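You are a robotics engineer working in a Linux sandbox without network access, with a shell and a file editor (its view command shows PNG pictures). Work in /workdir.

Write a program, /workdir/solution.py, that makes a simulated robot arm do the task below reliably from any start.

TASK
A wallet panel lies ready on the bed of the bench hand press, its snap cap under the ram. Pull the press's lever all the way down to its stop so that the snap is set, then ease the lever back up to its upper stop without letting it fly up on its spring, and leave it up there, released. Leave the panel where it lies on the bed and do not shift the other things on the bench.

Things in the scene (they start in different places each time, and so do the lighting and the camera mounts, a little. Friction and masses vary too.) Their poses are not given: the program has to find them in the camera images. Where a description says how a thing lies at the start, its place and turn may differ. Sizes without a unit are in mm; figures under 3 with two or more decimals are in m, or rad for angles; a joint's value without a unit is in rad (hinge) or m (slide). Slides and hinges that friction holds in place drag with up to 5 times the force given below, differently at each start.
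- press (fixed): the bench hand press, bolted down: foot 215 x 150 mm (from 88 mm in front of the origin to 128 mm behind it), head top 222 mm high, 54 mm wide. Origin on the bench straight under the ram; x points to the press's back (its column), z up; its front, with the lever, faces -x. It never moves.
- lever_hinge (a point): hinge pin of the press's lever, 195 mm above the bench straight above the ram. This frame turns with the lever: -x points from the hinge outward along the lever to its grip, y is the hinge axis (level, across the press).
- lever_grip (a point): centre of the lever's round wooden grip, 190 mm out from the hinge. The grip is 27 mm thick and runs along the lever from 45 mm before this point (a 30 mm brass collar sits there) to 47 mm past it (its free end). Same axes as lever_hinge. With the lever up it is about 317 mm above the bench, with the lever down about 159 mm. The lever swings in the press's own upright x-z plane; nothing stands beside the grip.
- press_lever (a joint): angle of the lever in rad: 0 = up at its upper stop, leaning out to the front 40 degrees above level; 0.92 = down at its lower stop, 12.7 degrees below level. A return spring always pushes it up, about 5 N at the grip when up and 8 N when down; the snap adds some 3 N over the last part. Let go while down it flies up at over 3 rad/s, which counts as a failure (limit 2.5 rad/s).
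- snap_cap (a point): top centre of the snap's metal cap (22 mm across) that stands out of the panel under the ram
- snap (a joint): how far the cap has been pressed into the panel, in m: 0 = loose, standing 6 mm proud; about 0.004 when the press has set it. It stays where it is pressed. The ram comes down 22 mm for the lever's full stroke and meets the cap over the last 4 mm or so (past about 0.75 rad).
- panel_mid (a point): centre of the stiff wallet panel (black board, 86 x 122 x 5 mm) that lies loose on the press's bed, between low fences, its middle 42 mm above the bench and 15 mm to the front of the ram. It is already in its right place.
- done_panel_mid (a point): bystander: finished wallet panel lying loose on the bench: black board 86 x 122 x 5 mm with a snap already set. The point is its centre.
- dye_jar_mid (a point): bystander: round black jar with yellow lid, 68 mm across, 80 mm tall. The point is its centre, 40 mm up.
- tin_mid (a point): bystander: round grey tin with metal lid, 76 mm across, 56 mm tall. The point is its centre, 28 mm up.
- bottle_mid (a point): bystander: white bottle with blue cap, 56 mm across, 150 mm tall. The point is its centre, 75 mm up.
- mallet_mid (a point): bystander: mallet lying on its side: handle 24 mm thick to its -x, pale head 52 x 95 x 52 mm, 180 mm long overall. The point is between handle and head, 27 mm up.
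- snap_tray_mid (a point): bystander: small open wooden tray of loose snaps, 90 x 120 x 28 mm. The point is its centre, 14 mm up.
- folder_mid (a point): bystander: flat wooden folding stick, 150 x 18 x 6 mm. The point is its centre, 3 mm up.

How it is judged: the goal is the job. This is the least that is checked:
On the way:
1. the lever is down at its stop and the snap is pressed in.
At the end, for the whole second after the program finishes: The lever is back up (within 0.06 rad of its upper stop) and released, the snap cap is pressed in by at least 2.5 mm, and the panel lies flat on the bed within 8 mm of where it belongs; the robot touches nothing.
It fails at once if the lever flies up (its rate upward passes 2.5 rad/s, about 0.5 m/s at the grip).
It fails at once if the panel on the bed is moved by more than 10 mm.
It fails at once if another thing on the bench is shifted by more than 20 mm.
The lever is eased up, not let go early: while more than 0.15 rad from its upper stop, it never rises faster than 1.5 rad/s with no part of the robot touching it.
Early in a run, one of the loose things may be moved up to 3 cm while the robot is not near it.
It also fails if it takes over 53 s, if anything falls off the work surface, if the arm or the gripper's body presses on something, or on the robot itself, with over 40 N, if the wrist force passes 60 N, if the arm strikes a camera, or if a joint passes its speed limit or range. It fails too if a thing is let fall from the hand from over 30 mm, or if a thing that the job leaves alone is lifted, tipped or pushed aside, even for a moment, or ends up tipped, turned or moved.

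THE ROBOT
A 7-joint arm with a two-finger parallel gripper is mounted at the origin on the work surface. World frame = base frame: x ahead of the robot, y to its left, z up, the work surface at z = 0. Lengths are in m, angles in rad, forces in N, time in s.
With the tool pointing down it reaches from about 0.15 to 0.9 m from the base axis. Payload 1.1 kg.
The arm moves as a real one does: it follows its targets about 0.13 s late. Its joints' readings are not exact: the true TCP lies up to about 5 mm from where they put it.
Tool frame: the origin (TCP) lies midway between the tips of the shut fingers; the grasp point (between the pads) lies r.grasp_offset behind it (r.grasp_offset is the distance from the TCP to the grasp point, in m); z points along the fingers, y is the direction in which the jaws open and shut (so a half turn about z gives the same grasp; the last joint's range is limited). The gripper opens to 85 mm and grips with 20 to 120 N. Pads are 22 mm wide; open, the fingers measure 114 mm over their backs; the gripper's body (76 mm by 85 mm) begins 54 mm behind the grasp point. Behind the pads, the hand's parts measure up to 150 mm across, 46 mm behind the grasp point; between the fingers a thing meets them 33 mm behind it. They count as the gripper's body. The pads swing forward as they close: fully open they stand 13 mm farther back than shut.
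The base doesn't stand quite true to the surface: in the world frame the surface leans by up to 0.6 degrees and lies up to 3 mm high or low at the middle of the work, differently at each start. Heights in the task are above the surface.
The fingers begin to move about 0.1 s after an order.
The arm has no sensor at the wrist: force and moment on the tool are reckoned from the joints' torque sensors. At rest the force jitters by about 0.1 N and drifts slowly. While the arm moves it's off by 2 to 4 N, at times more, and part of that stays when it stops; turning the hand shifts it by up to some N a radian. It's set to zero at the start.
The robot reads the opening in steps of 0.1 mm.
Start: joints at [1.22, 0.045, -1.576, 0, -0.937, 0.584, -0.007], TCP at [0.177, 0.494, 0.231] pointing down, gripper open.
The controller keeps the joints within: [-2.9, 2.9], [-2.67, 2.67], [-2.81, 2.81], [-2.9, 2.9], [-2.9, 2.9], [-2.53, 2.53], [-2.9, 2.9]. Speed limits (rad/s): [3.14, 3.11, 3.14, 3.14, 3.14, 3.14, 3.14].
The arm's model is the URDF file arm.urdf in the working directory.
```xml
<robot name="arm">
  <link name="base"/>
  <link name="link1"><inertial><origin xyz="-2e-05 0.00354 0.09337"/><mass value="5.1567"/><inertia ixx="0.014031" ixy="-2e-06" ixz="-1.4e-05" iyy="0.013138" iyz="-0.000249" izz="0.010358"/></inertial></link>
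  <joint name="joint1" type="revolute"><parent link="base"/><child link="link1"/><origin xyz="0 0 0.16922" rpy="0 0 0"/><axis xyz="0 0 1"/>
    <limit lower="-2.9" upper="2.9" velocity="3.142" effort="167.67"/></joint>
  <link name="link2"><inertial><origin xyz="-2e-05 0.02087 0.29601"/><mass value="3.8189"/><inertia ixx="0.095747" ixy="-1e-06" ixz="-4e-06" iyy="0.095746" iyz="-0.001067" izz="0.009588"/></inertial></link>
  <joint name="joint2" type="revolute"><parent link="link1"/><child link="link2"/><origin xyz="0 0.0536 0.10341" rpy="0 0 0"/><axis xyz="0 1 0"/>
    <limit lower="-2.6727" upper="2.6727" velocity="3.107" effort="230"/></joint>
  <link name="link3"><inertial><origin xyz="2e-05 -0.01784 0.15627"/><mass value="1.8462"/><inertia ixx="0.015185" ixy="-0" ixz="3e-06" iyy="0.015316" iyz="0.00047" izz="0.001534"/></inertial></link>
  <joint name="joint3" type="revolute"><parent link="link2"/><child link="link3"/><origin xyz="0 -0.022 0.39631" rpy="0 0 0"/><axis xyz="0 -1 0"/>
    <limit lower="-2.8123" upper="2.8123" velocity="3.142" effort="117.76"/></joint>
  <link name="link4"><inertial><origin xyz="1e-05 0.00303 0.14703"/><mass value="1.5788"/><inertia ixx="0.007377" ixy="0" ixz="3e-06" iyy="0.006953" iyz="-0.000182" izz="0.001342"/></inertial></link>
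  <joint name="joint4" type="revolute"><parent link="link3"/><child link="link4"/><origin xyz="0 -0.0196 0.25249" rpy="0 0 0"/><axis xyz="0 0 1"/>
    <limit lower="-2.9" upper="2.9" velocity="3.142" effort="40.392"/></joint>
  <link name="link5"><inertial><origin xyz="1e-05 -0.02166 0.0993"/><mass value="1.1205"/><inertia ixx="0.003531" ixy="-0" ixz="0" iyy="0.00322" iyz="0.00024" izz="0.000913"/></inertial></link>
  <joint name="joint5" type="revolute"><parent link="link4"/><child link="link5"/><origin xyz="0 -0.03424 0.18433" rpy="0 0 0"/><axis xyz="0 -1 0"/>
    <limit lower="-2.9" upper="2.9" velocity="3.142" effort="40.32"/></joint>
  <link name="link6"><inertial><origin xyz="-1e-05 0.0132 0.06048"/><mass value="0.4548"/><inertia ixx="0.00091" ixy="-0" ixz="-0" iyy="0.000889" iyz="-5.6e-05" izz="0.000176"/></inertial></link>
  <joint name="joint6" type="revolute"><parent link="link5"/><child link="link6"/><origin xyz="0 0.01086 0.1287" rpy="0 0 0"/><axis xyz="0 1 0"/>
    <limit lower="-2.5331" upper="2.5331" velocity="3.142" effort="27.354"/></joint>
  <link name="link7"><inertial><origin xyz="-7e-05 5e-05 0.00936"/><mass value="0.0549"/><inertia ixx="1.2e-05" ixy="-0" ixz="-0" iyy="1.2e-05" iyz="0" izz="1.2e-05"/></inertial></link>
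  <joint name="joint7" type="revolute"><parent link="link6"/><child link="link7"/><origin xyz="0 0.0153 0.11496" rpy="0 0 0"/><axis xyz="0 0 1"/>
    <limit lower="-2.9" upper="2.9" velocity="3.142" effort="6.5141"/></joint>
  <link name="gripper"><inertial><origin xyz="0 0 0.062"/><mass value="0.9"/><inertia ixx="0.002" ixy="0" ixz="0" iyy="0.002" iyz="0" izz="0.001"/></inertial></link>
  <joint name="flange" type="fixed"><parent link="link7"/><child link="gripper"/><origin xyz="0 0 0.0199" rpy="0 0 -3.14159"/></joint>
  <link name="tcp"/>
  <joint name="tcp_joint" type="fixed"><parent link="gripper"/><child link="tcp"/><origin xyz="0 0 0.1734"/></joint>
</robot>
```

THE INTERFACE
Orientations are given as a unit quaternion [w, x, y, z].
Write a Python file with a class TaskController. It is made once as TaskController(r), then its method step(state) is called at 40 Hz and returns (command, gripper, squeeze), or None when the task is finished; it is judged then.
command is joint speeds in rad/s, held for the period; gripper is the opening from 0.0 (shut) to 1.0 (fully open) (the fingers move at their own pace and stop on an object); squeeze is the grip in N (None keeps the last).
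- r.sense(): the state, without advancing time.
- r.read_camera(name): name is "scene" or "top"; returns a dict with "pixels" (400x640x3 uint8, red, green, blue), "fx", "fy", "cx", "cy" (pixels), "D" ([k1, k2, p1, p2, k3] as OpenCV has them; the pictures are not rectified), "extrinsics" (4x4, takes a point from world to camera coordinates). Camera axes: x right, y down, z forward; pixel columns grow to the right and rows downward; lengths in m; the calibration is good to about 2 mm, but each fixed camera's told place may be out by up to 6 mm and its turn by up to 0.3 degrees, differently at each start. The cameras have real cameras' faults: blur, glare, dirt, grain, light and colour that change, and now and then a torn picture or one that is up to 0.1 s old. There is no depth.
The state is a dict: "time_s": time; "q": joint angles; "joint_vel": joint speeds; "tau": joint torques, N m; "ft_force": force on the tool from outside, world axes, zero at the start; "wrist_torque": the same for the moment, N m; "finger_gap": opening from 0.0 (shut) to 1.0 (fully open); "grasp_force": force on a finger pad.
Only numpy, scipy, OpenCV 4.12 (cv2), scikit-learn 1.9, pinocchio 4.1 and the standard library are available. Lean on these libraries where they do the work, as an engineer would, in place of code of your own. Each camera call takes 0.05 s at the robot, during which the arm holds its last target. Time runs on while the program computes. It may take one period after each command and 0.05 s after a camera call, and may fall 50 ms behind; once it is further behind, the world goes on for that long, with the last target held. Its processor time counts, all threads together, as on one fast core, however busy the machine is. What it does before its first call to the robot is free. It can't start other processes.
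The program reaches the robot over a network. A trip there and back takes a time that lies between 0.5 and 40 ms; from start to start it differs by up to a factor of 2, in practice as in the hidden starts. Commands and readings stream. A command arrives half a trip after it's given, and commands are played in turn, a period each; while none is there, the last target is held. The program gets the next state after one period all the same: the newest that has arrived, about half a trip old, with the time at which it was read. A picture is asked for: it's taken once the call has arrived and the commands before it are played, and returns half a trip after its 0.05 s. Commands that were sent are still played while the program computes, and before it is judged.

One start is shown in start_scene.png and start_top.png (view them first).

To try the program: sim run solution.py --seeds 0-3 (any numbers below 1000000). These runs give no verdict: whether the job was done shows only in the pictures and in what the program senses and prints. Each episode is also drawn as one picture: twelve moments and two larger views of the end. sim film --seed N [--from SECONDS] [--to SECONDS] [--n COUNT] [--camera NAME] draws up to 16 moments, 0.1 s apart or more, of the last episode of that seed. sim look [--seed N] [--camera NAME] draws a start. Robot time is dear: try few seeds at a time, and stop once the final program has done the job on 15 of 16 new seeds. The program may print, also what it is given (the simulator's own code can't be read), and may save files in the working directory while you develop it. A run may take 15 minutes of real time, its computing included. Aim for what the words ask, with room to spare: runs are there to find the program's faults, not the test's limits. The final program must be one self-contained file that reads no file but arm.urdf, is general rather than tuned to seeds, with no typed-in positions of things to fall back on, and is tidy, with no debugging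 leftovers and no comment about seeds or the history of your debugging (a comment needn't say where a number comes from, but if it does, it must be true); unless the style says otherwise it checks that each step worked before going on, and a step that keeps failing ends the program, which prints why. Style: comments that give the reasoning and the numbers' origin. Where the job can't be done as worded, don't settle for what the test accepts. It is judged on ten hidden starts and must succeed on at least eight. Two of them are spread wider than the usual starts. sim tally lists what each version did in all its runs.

View /workdir/start_scene.png

View /workdir/start_top.png

```bash
cd /workdir; ls -la; sim --help; sim run --help; sim look --help; sim film --help; nproc; cat arm.urdf | head -50
```

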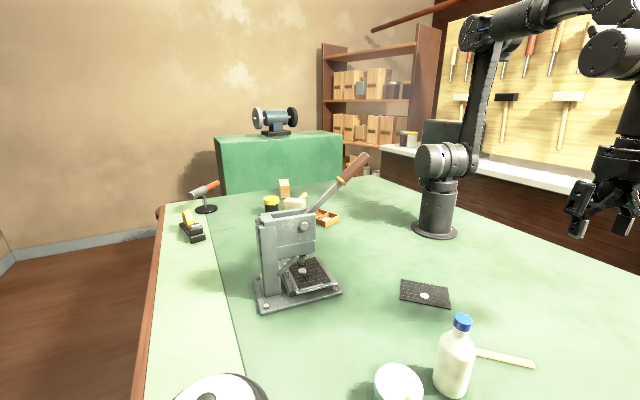

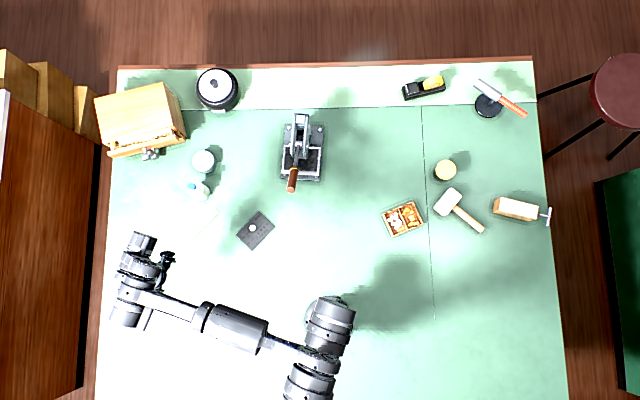

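```text
total 548
drwxr-xr-x  3 agent agent   4096 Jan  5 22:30 .
drwxr-xr-x 23 root  root    4096 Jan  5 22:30 ..
-rw-r--r--  1 agent agent   3468 Jan  1  1970 arm.urdf
drwxr-xr-x  2 agent agent   4096 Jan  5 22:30 pics
-rw-r--r--  1 agent agent 277531 Jan  1  1970 start_scene.png
-rw-r--r--  1 agent agent 264976 Jan  1  1970 start_top.png
usage: sim [-h] {run,look,film,tally} ...

positional arguments:
  {run,look,film,tally}

options:
  -h, --help            show this help message and exit
usage: sim run [-h] [--seeds SEEDS] [--film] program

positional arguments:
  program

options:
  -h, --help     show this help message and exit
  --seeds SEEDS
  --film
usage: sim look [-h] [--seed SEED] [--camera CAMERA]

options:
  -h, --help       show this help message and exit
  --seed SEED
  --camera CAMERA
usage: sim film [-h] [--seed SEED] [--from START] [--to STOP] [--n N]
                [--camera CAMERA]

options:
  -h, --help       show this help message and exit
  --seed SEED
  --from START
  --to STOP
  --n N
  --camera CAMERA
4
<robot name="arm">
  <link name="base"/>
  <link name="link1"><inertial><origin xyz="-2e-05 0.00354 0.09337"/><mass value="5.1567"/><inertia ixx="0.014031" ixy="-2e-06" ixz="-1.4e-05" iyy="0.013138" iyz="-0.000249" izz="0.010358"/></inertial></link>
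  <joint name="joint1" type="revolute"><parent link="base"/><child link="link1"/><origin xyz="0 0 0.16922" rpy="0 0 0"/><axis xyz="0 0 1"/>
    <limit lower="-2.9" upper="2.9" velocity="3.142" effort="167.67"/></joint>
  <link name="link2"><inertial><origin xyz="-2e-05 0.02087 0.29601"/><mass value="3.8189"/><inertia ixx="0.095747" ixy="-1e-06" ixz="-4e-06" iyy="0.095746" iyz="-0.001067" izz="0.009588"/></inertial></link>
  <joint name="joint2" type="revolute"><parent link="link1"/><child link="link2"/><origin xyz="0 0.0536 0.10341" rpy="0 0 0"/><axis xyz="0 1 0"/>
    <limit lower="-2.6727" upper="2.6727" velocity="3.107" effort="230"/></joint>
  <link name="link3"><inertial><origin xyz="2e-05 -0.01784 0.15627"/><mass value="1.8462"/><inertia ixx="0.015185" ixy="-0" ixz="3e-06" iyy="0.015316" iyz="0.00047" izz="0.001534"/></inertial></link>
  <joint name="joint3" type="revolute"><parent link="link2"/><child link="link3"/><origin xyz="0 -0.022 0.39631" rpy="0 0 0"/><axis xyz="0 -1 0"/>
    <limit lower="-2.8123" upper="2.8123" velocity="3.142" effort="117.76"/></joint>
  <link name="link4"><inertial><origin xyz="1e-05 0.00303 0.14703"/><mass value="1.5788"/><inertia ixx="0.007377" ixy="0" ixz="3e-06" iyy="0.006953" iyz="-0.000182" izz="0.001342"/></inertial></link>
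  <joint name="joint4" type="revolute"><parent link="link3"/><child link="link4"/><origin xyz="0 -0.0196 0.25249" rpy="0 0 0"/><axis xyz="0 0 1"/>
    <limit lower="-2.9" upper="2.9" velocity="3.142" effort="40.392"/></joint>
  <link name="link5"><inertial><origin xyz="1e-05 -0.02166 0.0993"/><mass value="1.1205"/><inertia ixx="0.003531" ixy="-0" ixz="0" iyy="0.00322" iyz="0.00024" izz="0.000913"/></inertial></link>
  <joint name="joint5" type="revolute"><parent link="link4"/><child link="link5"/><origin xyz="0 -0.03424 0.18433" rpy="0 0 0"/><axis xyz="0 -1 0"/>
    <limit lower="-2.9" upper="2.9" velocity="3.142" effort="40.32"/></joint>
  <link name="link6"><inertial><origin xyz="-1e-05 0.0132 0.06048"/><mass value="0.4548"/><inertia ixx="0.00091" ixy="-0" ixz="-0" iyy="0.000889" iyz="-5.6e-05" izz="0.000176"/></inertial></link>
  <joint name="joint6" type="revolute"><parent link="link5"/><child link="link6"/><origin xyz="0 0.01086 0.1287" rpy="0 0 0"/><axis xyz="0 1 0"/>
    <limit lower="-2.5331" upper="2.5331" velocity="3.142" effort="27.354"/></joint>
  <link name="link7"><inertial><origin xyz="-7e-05 5e-05 0.00936"/><mass value="0.0549"/><inertia ixx="1.2e-05" ixy="-0" ixz="-0" iyy="1.2e-05" iyz="0" izz="1.2e-05"/></inertial></link>
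  <joint name="joint7" type="revolute"><parent link="link6"/><child link="link7"/><origin xyz="0 0.0153 0.11496" rpy="0 0 0"/><axis xyz="0 0 1"/>
    <limit lower="-2.9" upper="2.9" velocity="3.142" effort="6.5141"/></joint>
  <link name="gripper"><inertial><origin xyz="0 0 0.062"/><mass value="0.9"/><inertia ixx="0.002" ixy="0" ixz="0" iyy="0.002" iyz="0" izz="0.001"/></inertial></link>
  <joint name="flange" type="fixed"><parent link="link7"/><child link="gripper"/><origin xyz="0 0 0.0199" rpy="0 0 -3.14159"/></joint>
  <link name="tcp"/>
  <joint name="tcp_joint" type="fixed"><parent link="gripper"/><child link="tcp"/><origin xyz="0 0 0.1734"/></joint>
</robot>
```

```bash
cd /workdir; time sim look --seed 1; sim look --seed 2 --camera top; ls -la pics; sim tally
```

```text
picture: /workdir/pics/look_1.png
picture: /workdir/pics/look_2.png
total 828
drwxr-xr-x 2 agent agent   4096 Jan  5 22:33 .
drwxr-xr-x 3 agent agent   4096 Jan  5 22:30 ..
-rw-r--r-- 1 agent agent 300215 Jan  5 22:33 look_1.png
-rw-r--r-- 1 agent agent 534809 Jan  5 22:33 look_2.png
no runs yet

real	0m1.989s
user	0m0.024s
sys	0m0.004s
```

View /workdir/pics/look_1.png

View /workdir/pics/look_2.png

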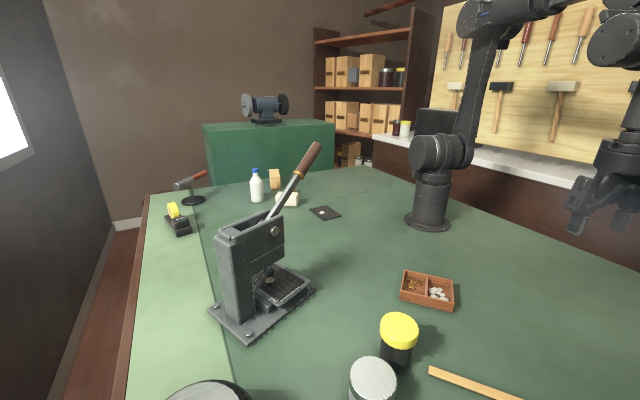

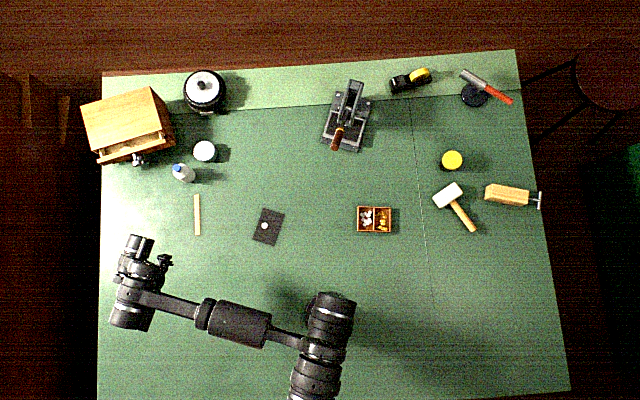

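```bash
cd /workdir; mkdir -p data; cat > grab.py <<'E'
import pickle,time,numpy as np
class TaskController:
    def __init__(s,r):
        s.r=r
    def step(s,st):
        r=s.r
        d={n:[r.read_camera(n) for _ in range(5)] for n in("scene","top")}
        d['st']=st
        name='data/%.5f.pkl'%abs(d['top'][0]['extrinsics'][0][3]*100)
        pickle.dump(d,open('/workdir/'+name,'wb'))
        print(name,r.grasp_offset,r.sense()['time_s'])
        return None
E
time sim run grab.py --seeds 0-3; ls data; python3 -c "
import pickle,glob,numpy as np
np.set_printoptions(precision=4,suppress=True)
for f in glob.glob('data/*.pkl'):
    d=pickle.load(open(f,'rb'))
    for n in('scene','top'):
        c=d[n][0];print(n,{k:v for k,v in c.items() if k not in('pixels','extrinsics')},np.linalg.inv(c['extrinsics'])[:3,3])
print(d['st'])
"
```

```text
seed 0: ran (1.89 s)
  peaks (forces smoothed over 0.04 s; joint_speed as a share of its limit): {'wrist_N': 0.05, 'joint_speed': 0.0}
  printed:
    data/0.01932.pkl 0.0187 0.5917
seed 1: ran (1.88 s)
  peaks (forces smoothed over 0.04 s; joint_speed as a share of its limit): {'wrist_N': 0.05, 'joint_speed': 0.0}
  printed:
    data/2.53909.pkl 0.0187 0.5833
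seed 2: ran (1.89 s)
  peaks (forces smoothed over 0.04 s; joint_speed as a share of its limit): {'wrist_N': 0.06, 'joint_speed': 0.0}
  printed:
    data/2.83035.pkl 0.0187 0.5917
seed 3: ran (1.95 s)
  peaks (forces smoothed over 0.04 s; joint_speed as a share of its limit): {'wrist_N': 0.03, 'joint_speed': 0.0}
  printed:
    data/0.34488.pkl 0.0187 0.6417
4 run
0.01932.pkl
0.34488.pkl
2.53909.pkl
2.83035.pkl
scene {'fx': 273.29629629629625, 'fy': 273.29629629629625, 'cx': 319.5, 'cy': 199.5, 'D': array([-0.0058,  0.0002,  0.    ,  0.    ,  0.    ])} [0.8231 0.6641 0.5041]
top {'fx': 479.2, 'fy': 479.2, 'cx': 321.4, 'cy': 170.7, 'D': array([ 0.16, -0.22,  0.  ,  0.  ,  0.  ])} [0.1603 0.008  1.7794]
scene {'fx': 273.29629629629625, 'fy': 273.29629629629625, 'cx': 319.5, 'cy': 199.5, 'D': array([-0.0058,  0.0002,  0.    ,  0.    ,  0.    ])} [0.8047 0.6586 0.52  ]
top {'fx': 479.2, 'fy': 479.2, 'cx': 321.4, 'cy': 170.7, 'D': array([ 0.16, -0.22,  0.  ,  0.  ,  0.  ])} [ 0.1698 -0.017   1.7568]
scene {'fx': 273.29629629629625, 'fy': 273.29629629629625, 'cx': 319.5, 'cy': 199.5, 'D': array([-0.0058,  0.0002,  0.    ,  0.    ,  0.    ])} [0.8114 0.6403 0.4722]
top {'fx': 479.2, 'fy': 479.2, 'cx': 321.4, 'cy': 170.7, 'D': array([ 0.16, -0.22,  0.  ,  0.  ,  0.  ])} [0.1667 0.0044 1.7777]
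scene {'fx': 273.29629629629625, 'fy': 273.29629629629625, 'cx': 319.5, 'cy': 199.5, 'D': array([-0.0058,  0.0002,  0.    ,  0.    ,  0.    ])} [0.8182 0.6507 0.5037]
top {'fx': 479.2, 'fy': 479.2, 'cx': 321.4, 'cy': 170.7, 'D': array([ 0.16, -0.22,  0.  ,  0.  ,  0.  ])} [ 0.1588 -0.0016  1.7759]
{'time_s': 0.0, 'q': array([ 1.2195,  0.0452, -1.5765,  0.0001, -0.9369,  0.5844, -0.0075]), 'joint_vel': array([ 0.0002,  0.0005, -0.0006, -0.0004,  0.0006, -0.0005,  0.0001]), 'tau': array([  0.205 , -23.0452,  21.353 ,  -0.6464,   1.4994,   0.0263,
         0.0111]), 'ft_force': array([0., 0., 0.]), 'wrist_torque': array([-0.0033, -0.0046, -0.007 ]), 'grasp_force': 0.0, 'finger_gap': 1.0004215456674472}

real	0m6.154s
user	0m0.029s
sys	0m0.000s
```

```bash
cd /workdir; cd data; mv 0.01932.pkl s0.pk; mv 2.53909.pkl s1.pk; mv 2.83035.pkl s2.pk; mv 0.34488.pkl s3.pk; cd ..; sim run grab.py --seeds 4-39 > g.log; python3 - <<'E'
import re,os
t=open('g.log').read()
for s,f in re.findall(r'seed (\d+):.*?(data/\S+pkl)',t,re.S): os.rename(f,f'data/s{s}.pk')
E
cat > mont.py <<'E'
import pickle,numpy as np,cv2
for n,(x0,x1,y0,y1),k in (('scene',(170,430,100,360),1),('top',(230,404,60,234),1.5)):
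    T=[]
    for s in range(40):
        d=pickle.load(open(f'data/s{s}.pk','rb'))
        im=d[n][0]['pixels'][y0:y1,x0:x1,::-1]
        im=cv2.resize(im,(260,260),interpolation=cv2.INTER_CUBIC)
        cv2.putText(im,str(s),(3,15),0,.5,(0,0,255),2);T.append(im)
    for j in (0,1):
        cv2.imwrite(f'm_{n}{j}.png',np.vstack([np.hstack(T[i:i+5]) for i in range(20*j,20*j+20,5)]))
E
python3 mont.py
```

View /workdir/m_scene0.png

View /workdir/m_top0.png

View /workdir/m_scene1.png

View /workdir/m_top1.png

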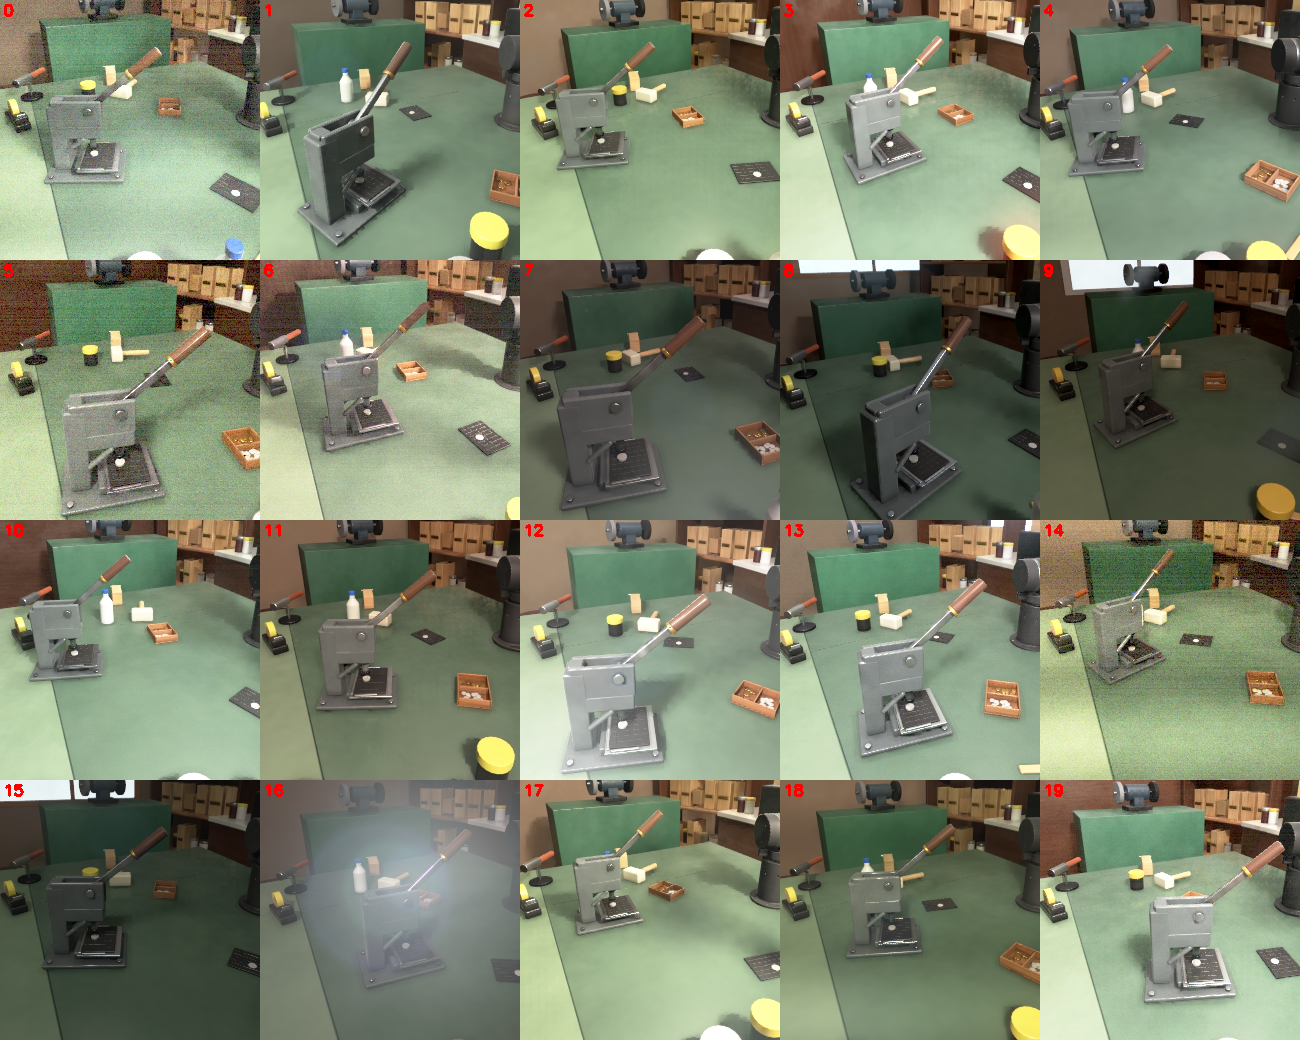

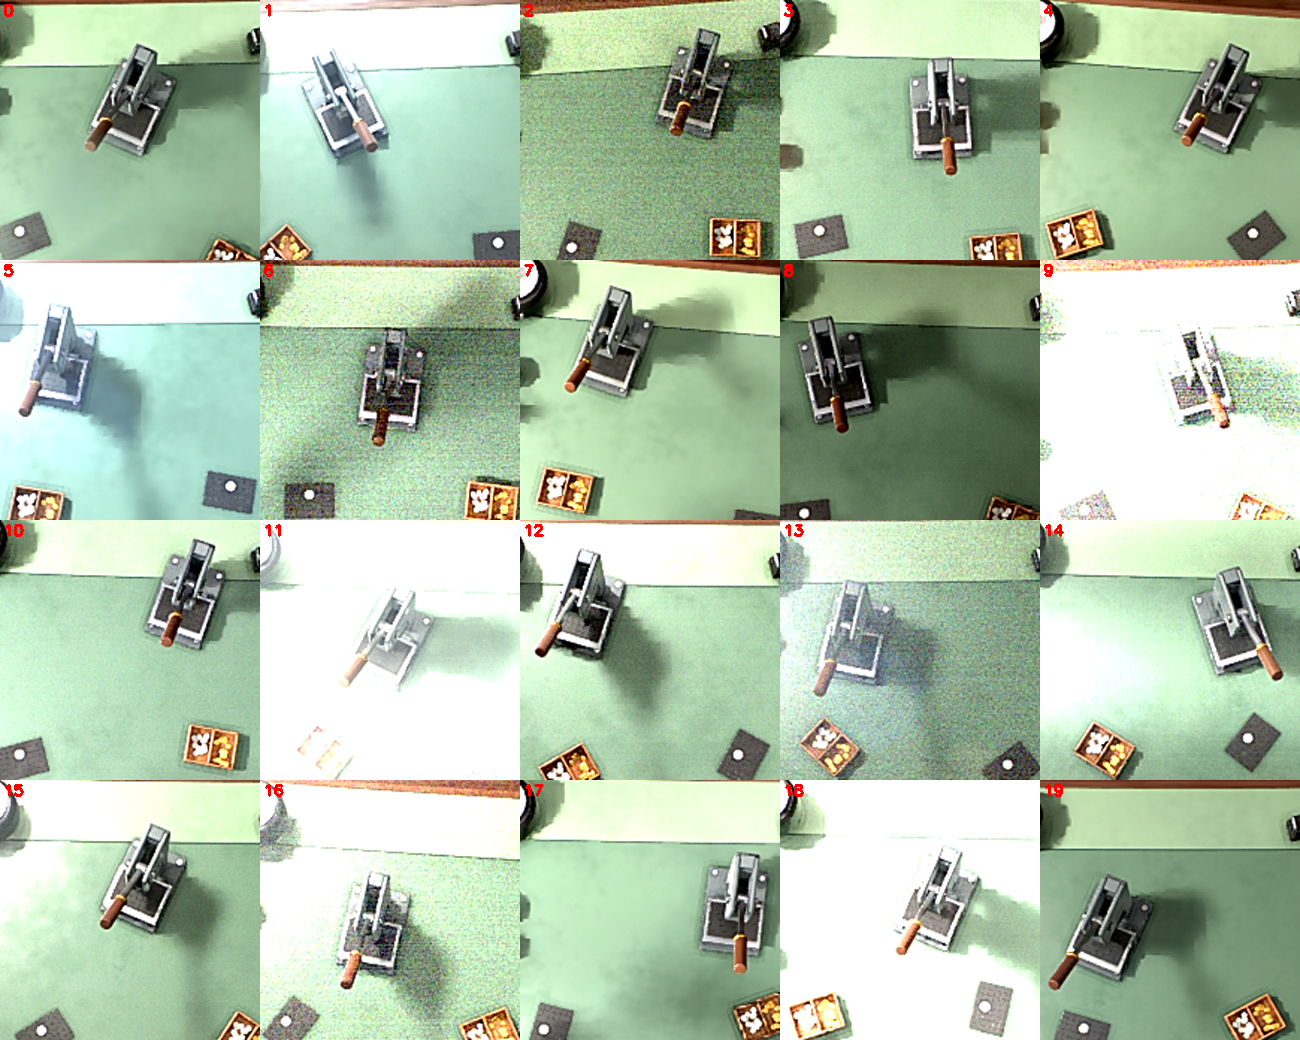

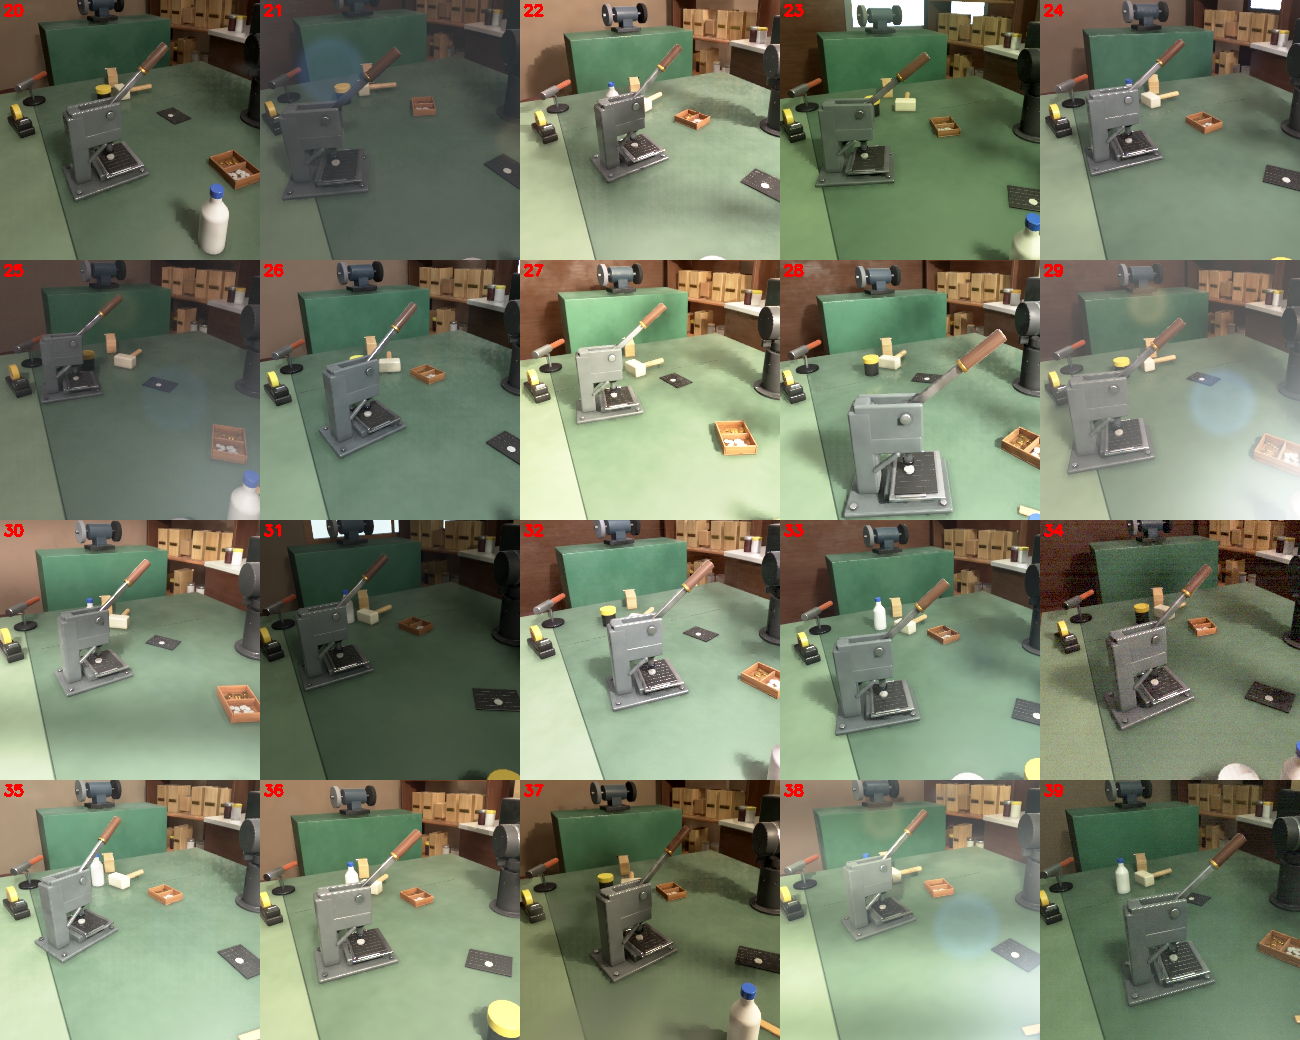

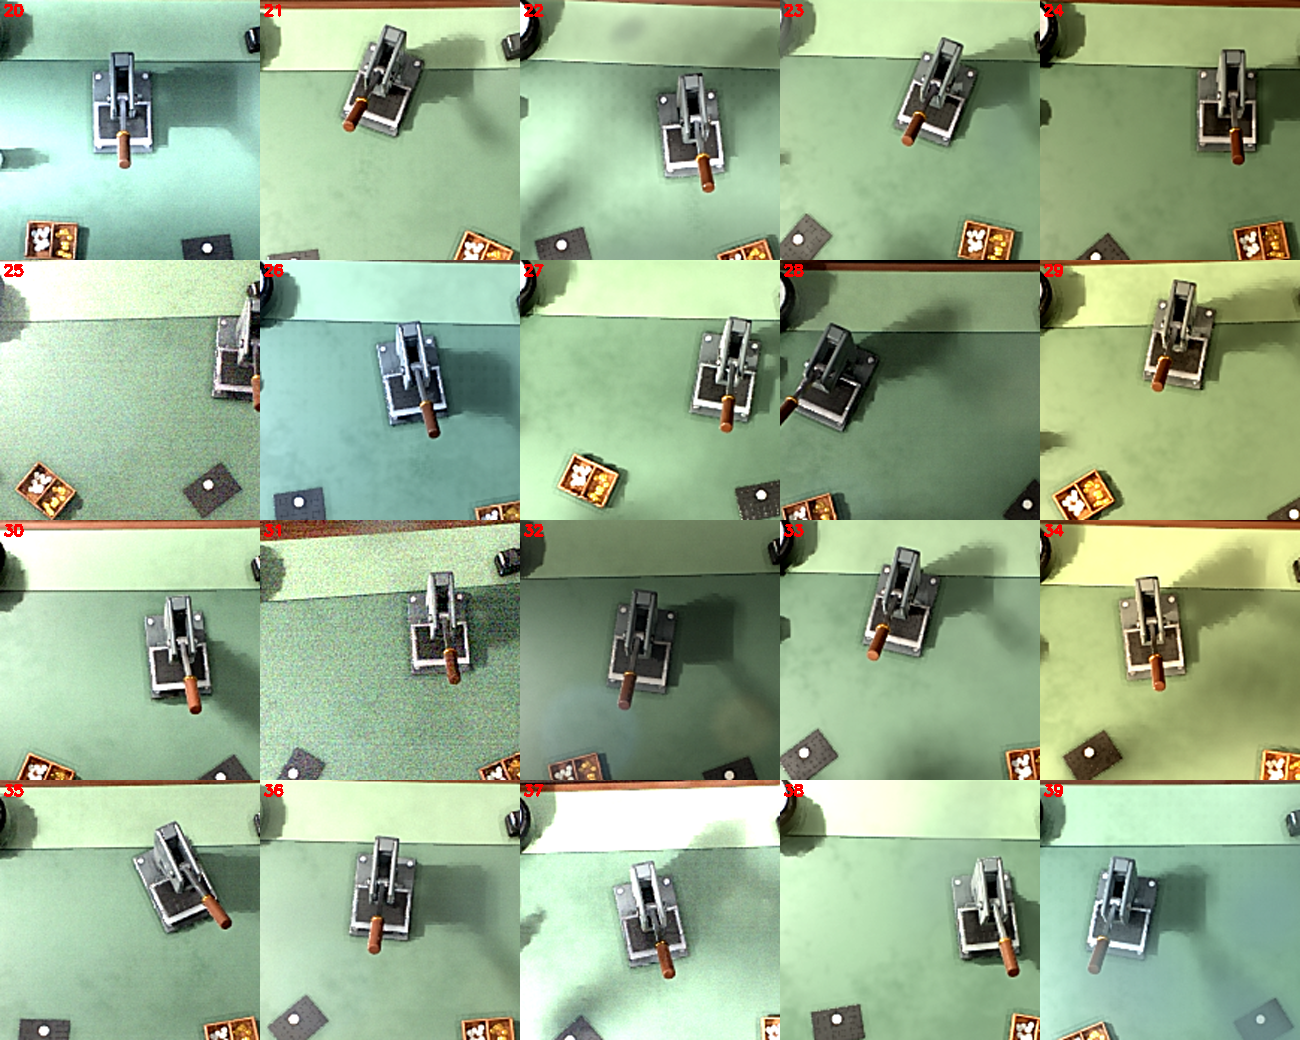

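```bash
cd /workdir; cat > z.py <<'E'
import pickle,numpy as np,cv2
def im(s,n):
    d=pickle.load(open(f'data/s{s}.pk','rb'));return np.median([c['pixels'] for c in d[n]],0).astype(np.uint8)[...,::-1]
R=lambda a:cv2.resize(a,(700,700),interpolation=cv2.INTER_CUBIC)
cv2.imwrite('z.png',np.vstack([np.hstack([R(im(28,'scene')[162:362,215:415]),R(im(1,'scene')[135:350,170:385])]),np.hstack([R(im(24,'top')[85:175,312:402]),R(im(12,'top')[75:165,230:320])])]))
E
python3 z.py
```

View /workdir/z.png

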